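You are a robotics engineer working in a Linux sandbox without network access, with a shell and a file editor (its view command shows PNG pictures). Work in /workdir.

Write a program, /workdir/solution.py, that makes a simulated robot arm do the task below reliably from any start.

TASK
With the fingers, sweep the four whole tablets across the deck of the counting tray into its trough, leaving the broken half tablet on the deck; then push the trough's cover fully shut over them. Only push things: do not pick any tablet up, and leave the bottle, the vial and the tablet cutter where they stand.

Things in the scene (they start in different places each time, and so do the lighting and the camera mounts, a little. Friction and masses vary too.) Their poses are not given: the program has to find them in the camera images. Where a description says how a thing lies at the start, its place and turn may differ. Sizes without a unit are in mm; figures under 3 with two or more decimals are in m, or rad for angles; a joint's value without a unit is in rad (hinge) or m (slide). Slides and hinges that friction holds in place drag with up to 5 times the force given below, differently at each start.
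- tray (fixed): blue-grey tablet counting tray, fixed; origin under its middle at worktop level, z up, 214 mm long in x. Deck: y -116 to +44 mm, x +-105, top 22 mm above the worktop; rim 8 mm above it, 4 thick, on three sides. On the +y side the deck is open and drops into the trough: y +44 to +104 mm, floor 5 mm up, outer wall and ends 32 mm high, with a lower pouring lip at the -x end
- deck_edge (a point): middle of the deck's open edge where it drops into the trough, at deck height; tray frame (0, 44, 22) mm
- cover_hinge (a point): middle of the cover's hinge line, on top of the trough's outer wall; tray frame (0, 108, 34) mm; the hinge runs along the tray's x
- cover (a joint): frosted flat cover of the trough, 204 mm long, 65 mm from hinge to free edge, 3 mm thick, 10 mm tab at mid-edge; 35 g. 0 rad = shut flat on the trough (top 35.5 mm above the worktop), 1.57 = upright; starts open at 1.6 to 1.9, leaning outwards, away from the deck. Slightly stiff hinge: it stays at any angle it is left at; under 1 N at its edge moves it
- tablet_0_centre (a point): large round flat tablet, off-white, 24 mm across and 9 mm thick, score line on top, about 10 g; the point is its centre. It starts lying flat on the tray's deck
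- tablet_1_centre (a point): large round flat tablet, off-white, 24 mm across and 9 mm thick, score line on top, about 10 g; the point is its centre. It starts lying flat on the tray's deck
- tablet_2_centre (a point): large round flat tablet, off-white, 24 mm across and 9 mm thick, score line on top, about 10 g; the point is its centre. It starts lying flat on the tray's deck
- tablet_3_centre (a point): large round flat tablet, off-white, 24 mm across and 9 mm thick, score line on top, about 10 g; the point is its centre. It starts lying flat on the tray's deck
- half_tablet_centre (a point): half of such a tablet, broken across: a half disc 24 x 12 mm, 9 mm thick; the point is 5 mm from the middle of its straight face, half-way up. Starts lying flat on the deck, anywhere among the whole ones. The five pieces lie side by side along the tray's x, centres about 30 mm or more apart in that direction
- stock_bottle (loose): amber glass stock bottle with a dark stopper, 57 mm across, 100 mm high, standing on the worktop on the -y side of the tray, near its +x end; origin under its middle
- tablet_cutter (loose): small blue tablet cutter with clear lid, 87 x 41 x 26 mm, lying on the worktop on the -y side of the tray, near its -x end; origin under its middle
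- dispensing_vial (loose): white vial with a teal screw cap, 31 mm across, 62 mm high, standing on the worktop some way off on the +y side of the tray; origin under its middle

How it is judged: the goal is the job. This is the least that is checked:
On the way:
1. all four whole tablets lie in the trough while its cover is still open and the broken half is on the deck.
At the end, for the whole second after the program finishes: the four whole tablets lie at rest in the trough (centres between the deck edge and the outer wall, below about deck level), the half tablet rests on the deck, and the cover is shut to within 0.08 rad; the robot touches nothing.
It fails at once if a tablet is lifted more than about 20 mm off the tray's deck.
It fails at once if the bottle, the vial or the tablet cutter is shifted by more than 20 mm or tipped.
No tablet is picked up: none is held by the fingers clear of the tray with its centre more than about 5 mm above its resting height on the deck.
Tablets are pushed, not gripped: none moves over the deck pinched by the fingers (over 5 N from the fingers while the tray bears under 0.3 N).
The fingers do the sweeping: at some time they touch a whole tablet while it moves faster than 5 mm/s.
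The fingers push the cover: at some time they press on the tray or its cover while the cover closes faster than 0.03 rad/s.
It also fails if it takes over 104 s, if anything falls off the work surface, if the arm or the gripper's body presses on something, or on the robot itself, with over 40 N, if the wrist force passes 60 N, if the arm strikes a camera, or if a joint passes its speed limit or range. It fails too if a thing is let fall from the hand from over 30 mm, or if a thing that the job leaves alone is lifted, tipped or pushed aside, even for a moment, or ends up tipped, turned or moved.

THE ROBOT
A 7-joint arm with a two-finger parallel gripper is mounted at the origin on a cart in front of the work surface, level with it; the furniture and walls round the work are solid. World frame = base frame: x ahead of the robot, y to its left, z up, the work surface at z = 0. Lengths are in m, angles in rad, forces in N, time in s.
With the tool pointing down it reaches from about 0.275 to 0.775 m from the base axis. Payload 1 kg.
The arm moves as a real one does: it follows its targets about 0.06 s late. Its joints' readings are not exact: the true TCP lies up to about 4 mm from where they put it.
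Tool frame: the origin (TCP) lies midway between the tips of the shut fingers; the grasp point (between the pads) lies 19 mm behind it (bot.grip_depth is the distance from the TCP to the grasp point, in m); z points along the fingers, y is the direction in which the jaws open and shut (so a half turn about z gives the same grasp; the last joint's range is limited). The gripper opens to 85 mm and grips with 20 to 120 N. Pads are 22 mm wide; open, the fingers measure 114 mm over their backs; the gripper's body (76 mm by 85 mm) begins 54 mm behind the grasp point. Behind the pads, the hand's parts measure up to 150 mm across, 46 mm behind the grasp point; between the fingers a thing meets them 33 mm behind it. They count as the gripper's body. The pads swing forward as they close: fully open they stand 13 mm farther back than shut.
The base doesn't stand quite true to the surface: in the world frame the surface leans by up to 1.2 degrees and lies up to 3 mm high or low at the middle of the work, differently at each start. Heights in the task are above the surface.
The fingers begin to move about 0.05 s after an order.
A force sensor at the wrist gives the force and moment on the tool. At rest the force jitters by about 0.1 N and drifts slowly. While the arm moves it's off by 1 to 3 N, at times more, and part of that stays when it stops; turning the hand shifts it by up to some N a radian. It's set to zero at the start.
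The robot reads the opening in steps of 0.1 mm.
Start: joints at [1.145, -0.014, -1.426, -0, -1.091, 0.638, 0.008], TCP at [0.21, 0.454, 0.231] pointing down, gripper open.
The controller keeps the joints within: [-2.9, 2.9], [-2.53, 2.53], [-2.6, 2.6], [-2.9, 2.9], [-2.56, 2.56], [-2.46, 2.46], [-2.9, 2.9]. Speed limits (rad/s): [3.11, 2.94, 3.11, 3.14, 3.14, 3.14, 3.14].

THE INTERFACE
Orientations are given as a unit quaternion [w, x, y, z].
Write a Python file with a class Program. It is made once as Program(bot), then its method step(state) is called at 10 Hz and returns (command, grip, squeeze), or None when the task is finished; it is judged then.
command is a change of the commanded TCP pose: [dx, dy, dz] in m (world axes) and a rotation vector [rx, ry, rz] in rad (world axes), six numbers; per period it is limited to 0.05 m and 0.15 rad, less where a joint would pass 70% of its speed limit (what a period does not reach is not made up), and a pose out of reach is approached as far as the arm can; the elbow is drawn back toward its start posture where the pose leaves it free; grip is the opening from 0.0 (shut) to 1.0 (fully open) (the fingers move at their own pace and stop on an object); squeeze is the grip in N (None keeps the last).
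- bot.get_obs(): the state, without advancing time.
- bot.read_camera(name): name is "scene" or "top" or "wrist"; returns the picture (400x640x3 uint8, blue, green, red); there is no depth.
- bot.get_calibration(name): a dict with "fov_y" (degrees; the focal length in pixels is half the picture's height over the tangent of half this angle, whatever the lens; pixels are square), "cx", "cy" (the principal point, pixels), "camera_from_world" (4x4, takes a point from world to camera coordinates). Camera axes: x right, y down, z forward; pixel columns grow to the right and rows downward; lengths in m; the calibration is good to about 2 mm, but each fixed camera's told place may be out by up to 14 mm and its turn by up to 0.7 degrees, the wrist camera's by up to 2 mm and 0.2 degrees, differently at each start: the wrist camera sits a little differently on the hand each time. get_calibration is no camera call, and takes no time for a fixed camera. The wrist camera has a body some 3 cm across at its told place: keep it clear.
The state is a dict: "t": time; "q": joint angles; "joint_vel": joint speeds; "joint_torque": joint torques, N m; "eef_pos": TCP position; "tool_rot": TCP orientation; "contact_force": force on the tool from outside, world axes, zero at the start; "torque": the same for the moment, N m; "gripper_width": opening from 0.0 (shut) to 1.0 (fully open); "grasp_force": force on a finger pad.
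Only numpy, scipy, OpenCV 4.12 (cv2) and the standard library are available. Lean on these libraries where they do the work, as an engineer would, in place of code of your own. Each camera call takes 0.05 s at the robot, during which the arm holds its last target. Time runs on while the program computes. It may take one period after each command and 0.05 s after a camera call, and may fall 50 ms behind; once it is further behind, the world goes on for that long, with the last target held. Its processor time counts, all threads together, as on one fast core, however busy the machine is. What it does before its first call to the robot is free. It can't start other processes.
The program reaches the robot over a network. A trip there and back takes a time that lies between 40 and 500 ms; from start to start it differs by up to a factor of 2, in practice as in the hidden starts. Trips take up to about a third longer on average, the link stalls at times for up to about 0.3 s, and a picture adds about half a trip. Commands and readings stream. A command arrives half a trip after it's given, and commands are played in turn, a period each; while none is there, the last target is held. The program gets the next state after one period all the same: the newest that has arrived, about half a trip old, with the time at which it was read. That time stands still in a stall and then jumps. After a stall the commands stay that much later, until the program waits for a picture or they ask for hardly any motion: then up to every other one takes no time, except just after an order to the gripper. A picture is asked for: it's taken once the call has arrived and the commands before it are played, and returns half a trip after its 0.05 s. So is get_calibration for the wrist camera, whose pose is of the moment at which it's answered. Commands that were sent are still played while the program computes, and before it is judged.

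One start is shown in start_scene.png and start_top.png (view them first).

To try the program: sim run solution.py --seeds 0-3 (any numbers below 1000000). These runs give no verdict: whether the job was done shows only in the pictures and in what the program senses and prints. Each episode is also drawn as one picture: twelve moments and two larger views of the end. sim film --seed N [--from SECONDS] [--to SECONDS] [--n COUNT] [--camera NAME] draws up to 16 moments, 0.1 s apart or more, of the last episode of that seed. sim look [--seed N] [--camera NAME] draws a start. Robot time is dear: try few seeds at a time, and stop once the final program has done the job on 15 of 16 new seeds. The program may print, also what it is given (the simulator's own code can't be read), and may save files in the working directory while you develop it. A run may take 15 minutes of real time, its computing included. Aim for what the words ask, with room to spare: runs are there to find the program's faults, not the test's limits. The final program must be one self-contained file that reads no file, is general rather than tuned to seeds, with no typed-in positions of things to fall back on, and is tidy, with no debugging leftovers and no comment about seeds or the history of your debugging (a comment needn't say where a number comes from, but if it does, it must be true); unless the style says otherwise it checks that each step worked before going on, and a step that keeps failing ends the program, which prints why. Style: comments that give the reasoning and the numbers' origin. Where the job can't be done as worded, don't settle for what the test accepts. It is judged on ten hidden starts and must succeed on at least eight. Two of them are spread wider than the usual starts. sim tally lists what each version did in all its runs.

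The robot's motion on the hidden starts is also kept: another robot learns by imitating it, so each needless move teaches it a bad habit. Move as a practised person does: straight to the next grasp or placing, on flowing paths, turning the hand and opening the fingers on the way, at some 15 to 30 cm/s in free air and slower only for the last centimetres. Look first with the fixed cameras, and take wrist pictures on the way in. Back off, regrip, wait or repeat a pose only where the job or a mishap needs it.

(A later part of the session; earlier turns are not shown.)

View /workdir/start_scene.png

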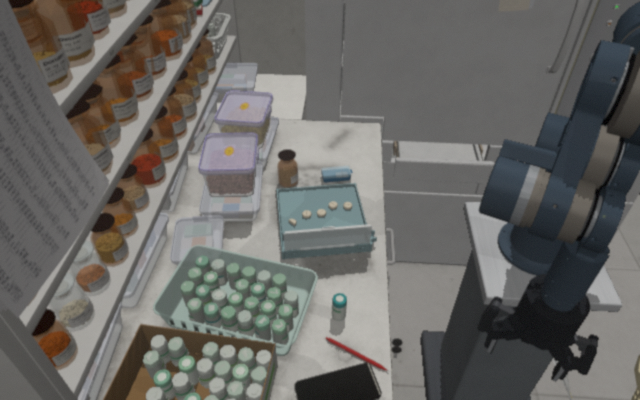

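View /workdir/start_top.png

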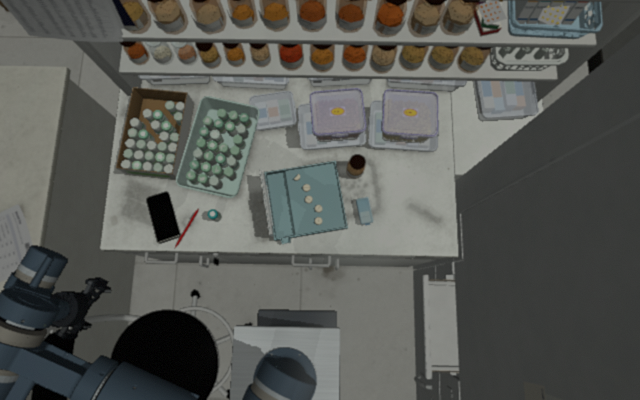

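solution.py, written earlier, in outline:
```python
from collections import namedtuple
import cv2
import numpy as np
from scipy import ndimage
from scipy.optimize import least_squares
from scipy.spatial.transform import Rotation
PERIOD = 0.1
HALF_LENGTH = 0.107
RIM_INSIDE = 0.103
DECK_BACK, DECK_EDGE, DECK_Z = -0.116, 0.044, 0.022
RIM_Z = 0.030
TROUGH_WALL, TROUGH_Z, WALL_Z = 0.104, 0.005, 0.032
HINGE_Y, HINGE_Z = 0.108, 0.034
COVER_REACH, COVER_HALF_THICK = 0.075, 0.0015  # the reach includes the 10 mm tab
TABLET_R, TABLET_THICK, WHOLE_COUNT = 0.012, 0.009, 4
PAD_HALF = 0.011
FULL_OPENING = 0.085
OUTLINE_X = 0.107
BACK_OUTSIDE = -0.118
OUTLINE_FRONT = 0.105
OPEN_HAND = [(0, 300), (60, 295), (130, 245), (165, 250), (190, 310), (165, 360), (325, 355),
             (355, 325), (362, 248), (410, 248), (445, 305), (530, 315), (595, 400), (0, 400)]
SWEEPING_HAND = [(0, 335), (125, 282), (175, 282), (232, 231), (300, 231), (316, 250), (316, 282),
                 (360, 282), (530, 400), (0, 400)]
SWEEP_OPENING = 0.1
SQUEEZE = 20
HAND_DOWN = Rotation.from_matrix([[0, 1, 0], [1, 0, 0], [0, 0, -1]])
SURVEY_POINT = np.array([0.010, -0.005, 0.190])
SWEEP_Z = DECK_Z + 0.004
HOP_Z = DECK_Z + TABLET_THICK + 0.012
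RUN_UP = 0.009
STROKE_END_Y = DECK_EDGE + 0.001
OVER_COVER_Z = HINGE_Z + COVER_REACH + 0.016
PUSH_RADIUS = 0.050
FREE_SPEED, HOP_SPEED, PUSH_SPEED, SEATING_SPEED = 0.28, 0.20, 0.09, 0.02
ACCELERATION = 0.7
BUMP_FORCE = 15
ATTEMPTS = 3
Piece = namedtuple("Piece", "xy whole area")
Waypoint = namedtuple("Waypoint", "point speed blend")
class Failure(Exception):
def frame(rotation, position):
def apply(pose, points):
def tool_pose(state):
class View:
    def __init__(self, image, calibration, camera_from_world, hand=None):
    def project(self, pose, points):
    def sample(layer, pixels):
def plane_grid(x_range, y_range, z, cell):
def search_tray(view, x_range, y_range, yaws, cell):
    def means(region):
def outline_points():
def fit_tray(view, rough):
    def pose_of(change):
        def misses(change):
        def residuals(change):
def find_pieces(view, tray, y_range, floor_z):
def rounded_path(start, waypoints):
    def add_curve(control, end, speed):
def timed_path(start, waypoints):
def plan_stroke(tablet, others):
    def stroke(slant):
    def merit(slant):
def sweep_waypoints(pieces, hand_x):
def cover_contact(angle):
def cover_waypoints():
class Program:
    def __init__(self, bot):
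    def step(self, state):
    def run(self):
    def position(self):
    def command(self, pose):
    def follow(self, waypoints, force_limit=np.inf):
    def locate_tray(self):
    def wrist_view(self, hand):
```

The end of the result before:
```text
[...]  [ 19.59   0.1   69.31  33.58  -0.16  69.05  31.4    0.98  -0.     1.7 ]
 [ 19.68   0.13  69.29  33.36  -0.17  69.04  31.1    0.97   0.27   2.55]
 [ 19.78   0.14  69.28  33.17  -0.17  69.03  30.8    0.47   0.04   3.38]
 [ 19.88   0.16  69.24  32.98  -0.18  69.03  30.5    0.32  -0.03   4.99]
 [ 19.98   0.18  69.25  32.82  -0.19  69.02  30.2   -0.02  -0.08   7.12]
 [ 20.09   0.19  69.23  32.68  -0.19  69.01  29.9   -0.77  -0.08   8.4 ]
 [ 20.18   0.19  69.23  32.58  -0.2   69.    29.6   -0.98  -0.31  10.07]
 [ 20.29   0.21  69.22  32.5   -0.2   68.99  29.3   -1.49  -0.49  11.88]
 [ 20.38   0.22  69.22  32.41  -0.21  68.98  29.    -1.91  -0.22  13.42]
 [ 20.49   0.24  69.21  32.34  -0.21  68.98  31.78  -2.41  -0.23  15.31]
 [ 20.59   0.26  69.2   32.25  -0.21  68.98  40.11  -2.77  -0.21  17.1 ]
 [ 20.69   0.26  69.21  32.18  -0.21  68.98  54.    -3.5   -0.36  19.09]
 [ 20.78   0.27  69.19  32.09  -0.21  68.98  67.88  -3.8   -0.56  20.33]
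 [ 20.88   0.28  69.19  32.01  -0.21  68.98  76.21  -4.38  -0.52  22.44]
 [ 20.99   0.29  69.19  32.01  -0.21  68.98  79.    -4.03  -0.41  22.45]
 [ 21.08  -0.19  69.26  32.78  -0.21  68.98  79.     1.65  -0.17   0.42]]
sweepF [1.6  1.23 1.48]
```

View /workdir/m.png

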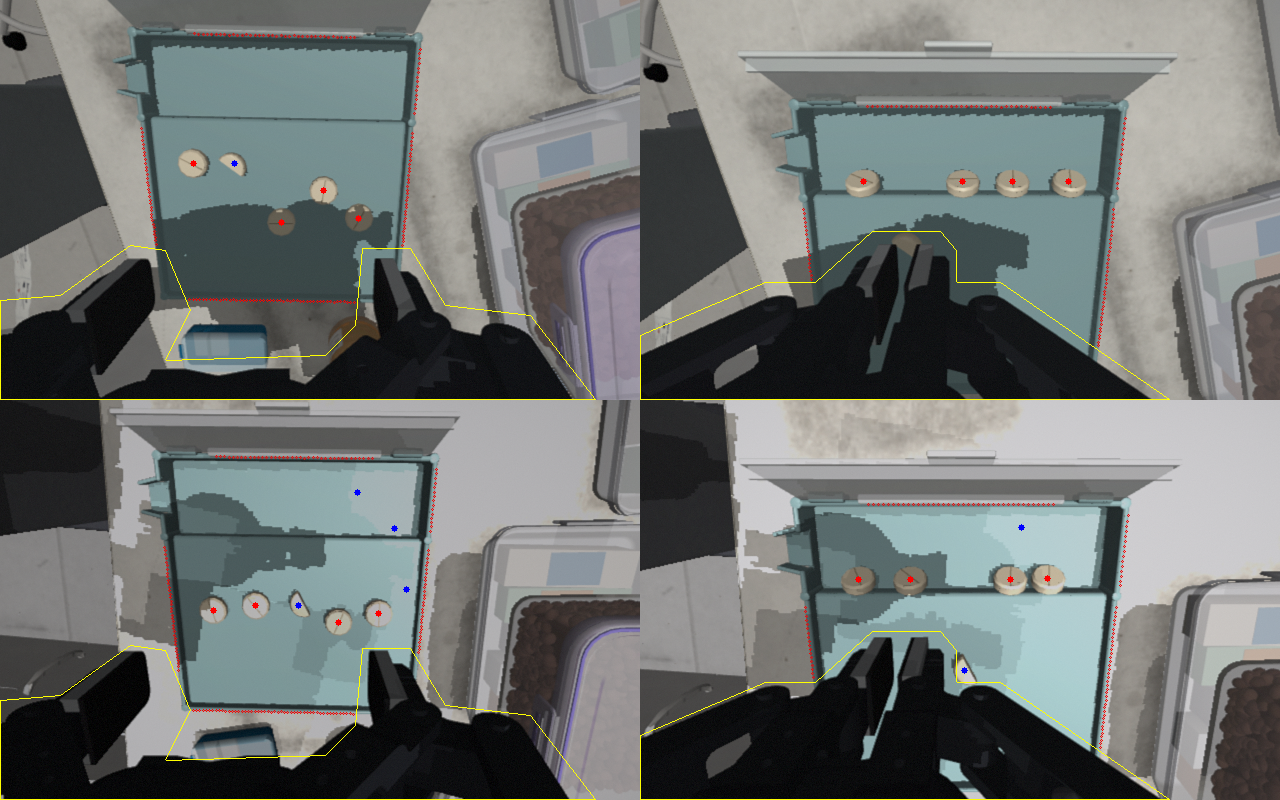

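```bash
cd /workdir; cat > t6.py <<'E'
import cv2,numpy as np,glob,pickle,sys
import solution as S
from solution import *
np.set_printoptions(precision=2,suppress=True,linewidth=170)
sets=[]
for f in sorted(glob.glob('d/r_*')):
  D=pickle.load(open(f,'rb'));vs=[]
  for w in D['views'][:2]:
    v=View(w['image'],w['lens'],w['cfw'],OPEN_HAND if w['open'] else SWEEPING_HAND);T=fit_tray(v,D['tray']);vs.append(v)
  sets.append((D['tray'],vs))
for f in sorted(glob.glob('d/w_*')):
  D=pickle.load(open(f,'rb'));vs=[];x,y,yaw=D['tray'];T0=None
  for im,c,o in D['w']:
    v=View(im,c,c['camera_from_world'],SWEEPING_HAND)
    if T0 is None: T0,_=search_tray(v,(x-.05,x+.05),(y-.05,y+.05),yaw+np.radians([-6,-3,0,3,6]),.004)
    T=fit_tray(v,T0);vs.append(v)
    if T is not None:T0=T
  sets.append((T0,vs))
def res(p,det=False):
  out=[]
  for i,(T,vs) in enumerate(sets):
    c=p[6+6*i:12+6*i];Ti=T@frame(Rotation.from_rotvec(c[3:]/100),c[:3]/1e3)
    for v in vs:
      found,m,n,pts,_=v.dbg;k=abs(m)<1.2;found,n,pts=found[k],n[k],pts[k].copy()
      pts[:,0]+=n[:,0]*p[0]/1e3;pts[:,1]+=(n[:,1]<0)*p[1]/1e3+(n[:,1]>0)*p[2]/1e3;pts[:,2]+=(pts[:,2]==WALL_Z)*p[3]/1e3
      u=(found-v.centre)/v.focal;fd=v.centre+v.focal*u*(1+K*p[4]/100*(u*u).sum(1,keepdims=True))
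      a=v.project(Ti,pts);al=v.project(Ti,pts+.001*np.cross(n,(0,0,1)))-a;o=al[:,::-1]*(1,-1)/np.linalg.norm(al,axis=1,keepdims=True)
      out.append(((a-fd)*o).sum(1))
    out.append(c[3:5]*.05)
    if det:print(Ti[:3,3]*1e3,Rotation.from_matrix(Ti[:3,:3]).as_euler('xyz',degrees=True),[np.std(q).round(2) for q in out[-3:-1]])
  return np.concatenate(out+[p*1e-3])
for K in (0,1):
  r=least_squares(res,np.zeros(6+6*len(sets)),loss='soft_l1',f_scale=.3);print(r.x[:6],r.cost);res(r.x,1)
D=pickle.load(open(sorted(glob.glob('d/r_*'))[0],'rb'));L=D['log'];Ti=np.linalg.inv(D['tray']);k=D['marks'][0]
print(np.c_[L[:,0],apply(Ti,L[:,1:4])*1e3,apply(Ti,L[:,4:7])*1e3,L[:,7:11]][26:k-25])
E
python3 t6.py
```

```text
[ 2.54 -4.52  0.31 -0.16 -0.   -0.  ] 77.02340347181556
[539.42 -35.83   2.24] [  1.42  -0.18 -10.93] [np.float64(0.23), np.float64(0.27)]
[543.6  -98.21  -2.75] [ 0.8  -0.1   4.23] [np.float64(0.49), np.float64(0.37)]
[ 511.73 -115.88    0.57] [-0.87  2.51 -4.12] [np.float64(0.25), np.float64(0.3)]
[ 518.13 -199.43    1.68] [-0.51  3.22 -2.08] [np.float64(0.31), np.float64(0.36)]
[523.68  -3.72  -0.05] [0.01 4.97 8.72] [np.float64(0.42), np.float64(0.38)]
[544.8  -98.08  -0.4 ] [0.52 0.64 4.27] [np.float64(0.49), np.float64(0.47)]
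[539.89 -35.22   2.87] [  0.79   0.37 -11.04] [np.float64(0.2), np.float64(0.21)]
[ 2.73 -4.19  1.09 -0.38 -0.81 -0.  ] 76.39171169704541
[539.26 -36.62   1.36] [  1.48  -0.25 -10.94] [np.float64(0.22), np.float64(0.24)]
[543.67 -99.    -3.59] [ 0.86 -0.11  4.2 ] [np.float64(0.48), np.float64(0.38)]
[ 511.68 -116.6    -0.3 ] [-0.92  2.53 -4.12] [np.float64(0.25), np.float64(0.29)]
[ 518.12 -200.3     0.89] [-0.52  3.37 -2.07] [np.float64(0.32), np.float64(0.35)]
[523.8   -4.42  -0.9 ] [-0.03  4.99  8.71] [np.float64(0.41), np.float64(0.37)]
[544.88 -98.91  -1.22] [0.53 0.75 4.27] [np.float64(0.49), np.float64(0.47)]
[539.73 -36.08   2.  ] [  0.78   0.41 -11.04] [np.float64(0.21), np.float64(0.2)]
[[  3.22  -6.91  18.36 183.73  13.95   0.99 181.    -0.09  -1.27   0.5    1.  ]
 [  3.32   4.4    7.32 182.77  15.01  -0.5  178.07   0.48  -1.49  -0.21   1.  ]
 [  3.89  13.77   0.94 181.89  18.2   -4.98 169.28  -0.45   0.31  -0.18   1.  ]
 [  3.99  13.96   0.98 181.76  23.5  -12.44 154.62  -0.37   0.48   0.03   1.  ]
 [  4.09  14.2    1.04 181.42  30.92 -22.88 134.1   -0.57   0.28   0.01   0.97]
 [  4.19  15.69   0.4  179.18  39.46 -34.9  110.51  -0.9    0.23   0.57   0.82]
 [  4.29  21.97  -4.3  171.57  47.99 -46.91  86.91  -0.56   0.66   1.13   0.65]
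 [  4.39  27.39 -13.25 154.3   55.72 -57.79  65.54  -1.07   1.04   0.69   0.47]
 [  4.49  33.56 -24.96 130.51  61.35 -65.71  49.98  -0.47   0.98  -0.35   0.28]
 [  4.59  41.22 -37.56 105.44  63.81 -69.17  37.22   0.22   0.08  -0.83   0.11]
 [  4.69  49.22 -49.71  81.52  63.92 -68.94  28.77  -0.63  -1.08   0.44   0.1 ]
 [  4.79  54.87 -60.35  59.28  64.56 -64.41  26.    -0.23  -0.63  -0.7    0.1 ]
 [  4.89  57.9  -67.71  42.09  65.8  -55.62  26.    -0.17  -0.64  -0.5    0.1 ]
 [  4.99  61.71 -70.06  32.25  67.04 -46.77  26.     0.29  -0.61  -0.4    0.1 ]
 [  5.09  64.88 -69.65  28.69  68.28 -37.91  26.    -0.3   -0.38  -0.49   0.1 ]
 [  5.19  65.66 -64.77  27.55  69.53 -29.05  26.    -0.6   -1.41  -0.05   0.1 ]
 [  5.29  65.35 -54.88  25.89  70.77 -20.2   26.    -0.32  -0.94   0.59   0.1 ]
 [  5.39  66.64 -44.86  25.32  72.02 -11.34  26.    -0.88  -0.71   1.06   0.1 ]
 [  5.49  68.31 -35.11  25.86  73.26  -2.49  26.    -0.34  -0.39   0.49   0.1 ]
 [  5.59  69.82 -26.2   26.15  74.51   6.37  26.    -1.01   0.19   0.21   0.1 ]
 [  5.69  71.1  -17.49  26.27  75.75  15.23  26.    -0.23  -0.14   0.58   0.1 ]
 [  5.79  72.36  -8.8   26.37  77.    24.08  26.    -0.15  -0.83   0.51   0.1 ]
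 [  5.89  73.67  -0.05  26.49  78.24  32.94  26.    -0.53  -0.85   0.46   0.1 ]
 [  5.99  74.91   9.02  26.54  79.39  41.13  26.     0.18   0.49   0.05   0.1 ]
 [  6.09  76.15  17.79  26.57  79.91  43.18  27.7   -0.09  -0.05   0.13   0.1 ]
 [  6.19  77.44  26.56  26.62  79.94  38.18  33.25  -0.51  -0.56   0.05   0.1 ]
 [  6.29  78.62  35.21  26.72  78.93  29.28  40.82  -2.1   -1.39   4.55   0.1 ]
 [  6.39  79.84  42.97  26.95  74.1   18.71  43.    -0.     0.47  -0.07   0.1 ]
 [  6.49  80.09  44.44  28.09  65.46   3.5   43.    -0.27   0.9   -0.2    0.1 ]
 [  6.59  79.03  39.63  30.56  55.64 -13.78  43.    -0.46   0.66  -1.36   0.1 ]
 [  6.69  79.34  29.27  40.2   46.53 -29.84  43.     1.61   0.29   0.88   0.1 ]
 [  6.79  75.94  16.66  46.55  40.6  -40.27  42.79   0.58   0.14   0.56   0.1 ]
 [  6.89  65.64   0.43  45.94  37.98 -44.88  38.74   0.02  -0.11   1.15   0.1 ]
 [  6.99  54.37 -17.16  44.91  37.62 -45.48  30.23  -0.02  -0.09   0.26   0.1 ]
 [  7.09  45.51 -32.81  45.    37.62 -42.25  26.18  -1.18  -0.11   0.38   0.1 ]
 [  7.19  40.64 -42.34  44.43  37.62 -33.81  26.    -0.64  -0.32   1.02   0.1 ]
 [  7.29  38.75 -45.48  40.34  37.62 -24.87  26.    -0.61  -0.15   0.09   0.1 ]
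 [  7.39  38.35 -45.41  34.18  37.62 -15.92  26.    -0.42  -0.17   0.82   0.1 ]
 [  7.49  37.66 -42.3   28.58  37.62  -6.98  26.    -0.47  -0.53   0.05   0.1 ]
 [  7.59  36.97 -33.13  26.66  37.62   1.96  26.    -0.26  -0.12  -0.27   0.1 ]
 [  7.69  36.46 -22.74  25.8   37.62  10.91  26.    -0.59  -0.67   2.1    0.1 ]
 [  7.79  36.26 -13.58  25.26  37.62  19.85  26.    -0.9   -2.18   4.13   0.1 ]
 [  7.89  37.2   -4.59  25.61  37.62  28.79  26.    -0.01  -0.47   1.55   0.1 ]
 [  7.99  37.34   4.73  25.83  37.62  37.74  26.    -1.02  -0.69   0.12   0.1 ]
 [  8.09  37.4   13.69  25.95  37.62  43.18  26.53  -0.47   0.22   0.29   0.1 ]
 [  8.19  37.49  22.52  26.16  37.62  41.09  30.16  -0.38   0.32   0.39   0.1 ]
 [  8.29  37.65  31.34  26.39  37.52  33.41  38.02   0.05  -0.18   0.1    0.1 ]
 [  8.39  37.76  39.87  26.64  35.42  22.88  42.76  -0.29   0.09   0.46   0.1 ]
 [  8.49  37.67  44.41  27.35  30.51   8.48  43.     0.2    0.88   0.41   0.1 ]
 [  8.59  37.18  42.62  28.57  24.03 -10.19  43.     0.28   0.87  -0.9    0.1 ]
 [  8.69  36.16  33.62  35.35  17.52 -28.96  43.    -0.81   0.32  -0.58   0.1 ]
 [  8.79  37.8   21.4   45.33  11.02 -47.73  43.     1.43   0.5    0.98   0.1 ]
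 [  8.89  32.58   5.3   47.03   5.77 -62.85  43.     0.02  -0.12   0.44   0.1 ]
 [  8.99  23.04 -14.24  44.69   2.83 -71.35  41.68  -0.8   -0.58   0.72   0.1 ]
 [  9.09  15.78 -33.6   44.16   1.81 -74.29  35.24  -1.01  -0.44   0.48   0.1 ]
 [  9.19   9.75 -51.91  44.53   1.8  -73.53  27.85  -0.32  -1.01   0.02   0.1 ]
 [  9.29   5.13 -66.1   44.41   1.8  -67.77  26.    -0.27  -0.73  -0.29   0.1 ]
 [  9.39   2.84 -73.19  42.32   1.8  -58.82  26.    -0.58  -0.51   0.3    0.1 ]
 [  9.49   2.03 -74.39  38.07   1.8  -49.88  26.    -0.88   0.37   0.53   0.1 ]
 [  9.59   2.3  -73.64  31.05   1.8  -40.94  26.     0.41  -0.9    0.08   0.1 ]
 [  9.69   1.05 -67.34  27.06   1.8  -31.99  26.    -0.14  -0.42  -0.33   0.1 ]
 [  9.79   1.27 -57.21  26.61   1.8  -23.05  26.    -0.64   0.17   0.09   0.1 ]
 [  9.89   1.25 -47.16  26.38   1.8  -14.11  26.    -0.97  -0.28  -0.01   0.1 ]
 [  9.99   1.08 -38.16  26.13   1.8   -5.16  26.    -0.72   0.39   0.12   0.1 ]
 [ 10.09   0.63 -29.51  25.4    1.8    3.78  26.    -0.38  -2.07   3.5    0.1 ]
 [ 10.19   0.85 -20.85  25.25   1.8   12.72  26.    -0.85  -1.03   3.1    0.1 ]
 [ 10.29   1.57 -11.7   25.63   1.8   21.67  26.    -0.33  -0.9    0.67   0.1 ]
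 [ 10.39   1.55  -2.41  25.85   1.8   30.61  26.    -0.25   0.11  -0.4    0.1 ]
 [ 10.49   1.65   6.49  26.06   1.8   39.42  26.    -0.23  -0.63  -0.09   0.1 ]
 [ 10.59   1.78  15.33  26.28   1.8   43.37  26.95  -0.11  -0.02   0.3    0.1 ]
 [ 10.69   1.88  24.2   26.45   1.8   39.9   31.41   0.2   -0.38   0.76   0.1 ]
 [ 10.79   1.93  33.05  26.55   1.2   32.16  39.16  -1.25  -1.07   0.8    0.1 ]]
```

```bash
cd /workdir; cat > touch_tail.py <<'E'

import pickle,time as _time
np.set_printoptions(precision=2,suppress=True,linewidth=170)
_P=Program
class Program(_P):
    def wrist_view(s,hand):
        v=yield from super().wrist_view(hand)
        s.views.append(dict(image=v.image.astype('u1'),lens=s.lens,cfw=v.camera_from_world,open=hand is OPEN_HAND,tray=s.tray.copy(),t=s.state['t']))
        return v
    def run(s):
        s.views=[]
        s.target = tool_pose(s.state); s.lens = s.bot.get_calibration("wrist")
        s.camera_from_tool = np.asarray(s.lens["camera_from_world"]) @ s.target
        s.locate_tray(); deck=yield from s.survey(); s.grip=.1; T=[]
        for x,y in [(-.07,-.09),(.07,-.09),(0,.04)]:
            p=s.position()
            yield from s.follow([Waypoint((*p[:2],max(p[2]-.001,.05)),.2,.01),Waypoint((x,y,.05),.2,.01),Waypoint((x,y,.028),.05,0)])
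            for i in range(5): yield s.command(s.target)
            f0=s.state['contact_force'][2];z=.028;L=[]
            while z>.012 and s.state['contact_force'][2]-f0<5:
                z-=.0003; yield s.command(frame(Rotation.from_matrix(s.target[:3,:3]),apply(s.tray,(x,y,z))))
                L.append((*s.state['eef_pos'],s.state['contact_force'][2]-f0))
            L=np.array(L);k=np.nonzero(L[:,3]<.8)[0][-1];T.append(L[k,:3]);print(apply(np.linalg.inv(s.tray),L[k,:3])*1e3)
        yield from s.follow([Waypoint(s.position()+(0,0,.03),.1,0)])
        print(s.tray[:3,3]*1e3,Rotation.from_matrix(s.tray[:3,:3]).as_euler('xyz',degrees=True))
        pickle.dump(dict(views=s.views,tray=s.tray,touch=np.array(T)),open(f'd/t_{s.tray[0,3]*1e3:.0f}_{s.tray[1,3]*1e3:.0f}.pkl','wb'))
E
cat solution.py touch_tail.py > touch.py; sim run touch.py --seeds 0,64,70,95,15
```

```text
seed 0: ran (23.21 s, 0.21 s of it while the program computed)
  peaks (forces smoothed over 0.04 s; joint_speed as a share of its limit): {'wrist_N': 15.77, 'joint_speed': 0.23}
  printed:
    [-69.92 -89.92  20.14]
    [ 70.66 -89.57  20.08]
    [ 0.14 40.06 17.75]
    [540.2  -36.34   9.02] [  1.51  -0.06 -10.99]
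seed 64: ran (22.03 s, 0.24 s of it while the program computed)
  peaks (forces smoothed over 0.04 s; joint_speed as a share of its limit): {'wrist_N': 15.82, 'joint_speed': 0.24}
  printed:
    [-69.84 -89.62  21.47]
    [ 70.68 -89.81  21.  ]
    [ 0.13 40.17 19.66]
    [511.38 -45.04   2.24] [ 0.45  0.86 -3.25]
seed 70: ran (24.77 s, 0.33 s of it while the program computed)
  peaks (forces smoothed over 0.04 s; joint_speed as a share of its limit): {'wrist_N': 17.79, 'joint_speed': 0.29}
  printed:
    [-69.79 -89.76  18.94]
    [ 70.08 -89.68  18.62]
    [ 0.2  40.18 17.75]
    [539.99 -55.22   3.89] [ 1.06 -1.27 13.19]
seed 95: ran (22.65 s, 0.38 s of it while the program computed)
  peaks (forces smoothed over 0.04 s; joint_speed as a share of its limit): {'wrist_N': 15.07, 'joint_speed': 0.26}
  printed:
    [-69.87 -89.78  20.54]
    [ 70.5  -89.68  20.77]
    [ 0.15 40.2  18.78]
    [515.74 -17.58   3.55] [ 0.4  -0.16 -1.78]
seed 15: ran (24.38 s, 0.29 s of it while the program computed)
  peaks (forces smoothed over 0.04 s; joint_speed as a share of its limit): {'wrist_N': 14.83, 'joint_speed': 0.24}
  printed:
    [-69.92 -89.83  19.  ]
    [ 70.19 -89.63  18.6 ]
    [ 0.12 40.13 16.93]
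    [528.52 -83.28   4.26] [  1.58  -0.34 -10.43]
seed 0 drawn, picture: /workdir/pics/film_13_0.png
seed 15 drawn, picture: /workdir/pics/film_13_15.png
seed 64 drawn, picture: /workdir/pics/film_13_64.png
seed 70 drawn, picture: /workdir/pics/film_13_70.png
seed 95 drawn, picture: /workdir/pics/film_13_95.png
5 run
```

```bash
cd /workdir; cat > t7.py <<'E'
import cv2,numpy as np,glob,pickle,sys
import solution as S
from solution import *
np.set_printoptions(precision=2,suppress=True,linewidth=170)
sets=[];ims=[]
for f in sorted(glob.glob('d/t_*')):
  D=pickle.load(open(f,'rb'));w=D['views'][0]
  v=View(w['image'],w['lens'],w['cfw'],OPEN_HAND);sets.append((D,v))
def ev(p,det=False):
  S.OUTLINE_X,S.BACK_OUTSIDE,S.OUTLINE_FRONT=np.array(p)/1e3;E=[];M=[]
  for D,v in sets:
    T=fit_tray(v,D['tray']);e=apply(np.linalg.inv(T),D['touch'])[:,2]*1e3-22;E.append(e);m=v.dbg[1];M.append(np.sqrt(np.mean(np.minimum(m*m,1))))
    if det:
      print(e,T[:3,3]*1e3,Rotation.from_matrix(T[:3,:3]).as_euler('xyz',degrees=True),M[-1].round(2),np.array(v.dbg[4]));v.T=T
  E=np.array(E);return np.r_[E.mean(0),E.std(0),np.mean(M)]
for X in (107,107.5,108,108.5):
  for B in (-118,-119,-120,-121,-122):
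    print(X,B,ev((X,B,105)))
ev((108,-120.5,105),1)
for D,v in sets:
  g=plane_grid((-.125,.125),(-.135,.125),.030,.0004);ims.append(v.sample(v.image,v.project(v.T,g)).astype('u1'))
  found,m,n,p,_=v.dbg;print(m[::4])
  print([(np.round(q.xy*1e3,1).tolist(),int(q.whole),round(q.area*1e6)) for q in find_pieces(v,v.T,(-.112,.044),DECK_Z)])
ims.append(ims[0]*0)
cv2.imwrite('m.png',np.vstack([np.hstack(ims[:3]),np.hstack(ims[3:6])]))
E
python3 t7.py
```

View /workdir/m.png

```text
107 -118 [-1.92 -2.2  -3.86  0.94  1.08  0.98  0.23]
107 -119 [-1.16 -1.58 -4.07  1.13  1.18  1.01  0.32]
107 -120 [-0.24 -0.76 -4.35  1.55  1.65  1.04  0.37]
107 -121 [ 0.72  0.09 -4.56  1.96  2.12  1.06  0.41]
107 -122 [ 1.63  0.98 -4.8   2.35  2.45  1.11  0.45]
107.5 -118 [-1.69 -2.17 -2.29  0.93  1.    0.95  0.14]
107.5 -119 [-0.6  -0.88 -2.49  0.96  1.07  0.98  0.22]
107.5 -120 [ 0.18 -0.21 -2.65  1.1   1.12  1.04  0.32]
107.5 -121 [ 1.09  0.6  -2.93  1.53  1.6   1.01  0.36]
107.5 -122 [ 2.03  1.45 -3.17  1.94  2.03  1.05  0.41]
108 -118 [-1.48 -2.22 -0.69  0.96  0.91  0.95  0.2 ]
108 -119 [-0.31 -0.87 -0.92  0.95  0.99  0.96  0.14]
108 -120 [ 0.77  0.45 -1.11  0.98  1.06  0.98  0.22]
108 -121 [ 1.51  1.13 -1.29  1.08  1.12  1.01  0.31]
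108 -122 [ 2.45  1.93 -1.53  1.48  1.59  1.02  0.36]
108.5 -118 [-1.55 -2.33  0.96  0.85  0.89  0.97  0.32]
108.5 -119 [-0.12 -0.89  0.71  0.94  0.93  0.97  0.2 ]
108.5 -120 [1.04 0.47 0.48 0.96 1.   0.98 0.14]
108.5 -121 [2.11 1.78 0.29 0.99 1.08 1.   0.21]
108.5 -122 [2.83 2.49 0.15 1.07 1.12 1.03 0.3 ]
[2.78 2.39 0.43] [510.97 -44.58  -0.69] [ 0.7   0.9  -3.27] 0.23 [48 30 38 51]
[ 1.8   2.19 -0.31] [515.39 -16.84   0.51] [ 0.58 -0.09 -1.87] 0.4 [53 42 27 54]
[ 0.33 -0.26 -2.48] [528.29 -82.75   1.48] [  1.87  -0.42 -10.42] 0.27 [47 34 38 51]
[ 1.38  1.26 -1.63] [539.93 -35.78   6.23] [  1.77  -0.08 -11.01] 0.26 [48 34 38 50]
[ 0.2  -0.04 -1.5 ] [539.61 -54.93   0.96] [ 1.31 -1.24 13.18] 0.23 [43 32 38 50]
[-0.49 -0.24 -0.24 -0.49 -0.24  0.01  0.01  0.26 -0.52 -0.27 -0.27 -0.26 -0.01 -0.26 -0.26 -0.25  0.    0.25  0.26  0.51  0.23  0.23  0.23  0.24  0.24 -0.01 -0.   -0.
  0.25  0.    0.01  0.01  0.01  0.    0.   -0.    0.25 -0.    0.24 -0.01  0.24  0.24]
[([-70.5, -40.9], 1, 506), ([-38.6, -43.8], 1, 495), ([0.7, -43.2], 1, 490), ([35.8, -0.9], 1, 466), ([72.3, -0.5], 0, 243), ([92.1, 35.2], 0, 216)]
[-0.59 -0.55 -0.25 -0.21 -0.16 -0.37 -0.07 -0.02 -0.22  0.33 -0.12 -0.95 -0.9  -0.84 -0.78 -0.47 -0.66 -0.34 -0.53 -0.21 -0.4   0.01  0.34  0.42  0.5   0.33  0.33  0.33
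  0.09  0.09  0.09  0.09  0.09  0.09  0.09  0.09 -0.16  0.09  0.34  0.55  0.25  0.21  0.16  0.37 -0.18]
[([-73.0, -18.3], 1, 491), ([-34.6, -22.0], 0, 257), ([-1.5, -2.2], 1, 466), ([36.3, -30.4], 1, 478), ([71.7, -43.9], 1, 483), ([85.8, 35.1], 0, 367)]
[-0.76 -0.51 -0.51 -0.26 -0.26 -0.26  0.24  0.24  0.24 -0.51 -0.51 -0.51 -0.26 -0.01 -0.01 -0.   -0.25  0.    0.25  0.26  0.51 -0.02 -0.02  0.23  0.23  0.23  0.49 -0.01
  0.24 -0.01  0.24 -0.01 -0.01 -0.01 -0.01 -0.01  0.24 -0.01  0.23  0.23 -0.02 -0.02 -0.02]
[([-72.1, -37.2], 1, 516), ([-36.5, 10.5], 1, 482), ([0.3, 8.5], 1, 466), ([35.3, -32.4], 1, 493), ([85.2, 31.6], 1, 683), ([71.2, 6.6], 0, 261)]
[-0.26 -0.   -0.5  -0.5  -0.5  -0.25  0.01  0.26  0.26 -0.26 -0.26 -0.26 -0.51 -0.25 -0.25 -0.25  0.    0.25  0.26  0.51  0.26  0.22  0.22  0.22  0.22  0.23 -0.27 -0.02
 -0.01 -0.01 -0.26 -0.01 -0.   -0.25  0.    0.25 -0.25  0.    0.    0.25  0.25  0.    0.  ]
[([-70.4, 6.9], 1, 499), ([-36.1, 7.9], 0, 286), ([1.8, -43.8], 1, 511), ([38.1, -14.6], 1, 482), ([69.1, -38.7], 1, 501)]
[-0.52 -0.51 -0.26 -0.01 -0.25 -0.    0.25  0.25 -0.25 -0.25 -0.49 -0.24 -0.23 -0.23  0.03  0.04  0.04  0.55  0.56 -0.05  0.2  -0.05  0.2  -0.05  0.2   0.19 -0.06 -0.06
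 -0.06  0.19 -0.06  0.18  0.02  0.01  0.26  0.01  0.25 -0.   -0.   -0.01 -0.01]
[([-71.2, -19.3], 1, 516), ([-34.8, -32.4], 1, 512), ([-2.5, -43.1], 1, 511), ([37.0, -36.2], 1, 506), ([69.8, -27.0], 0, 297)]
```

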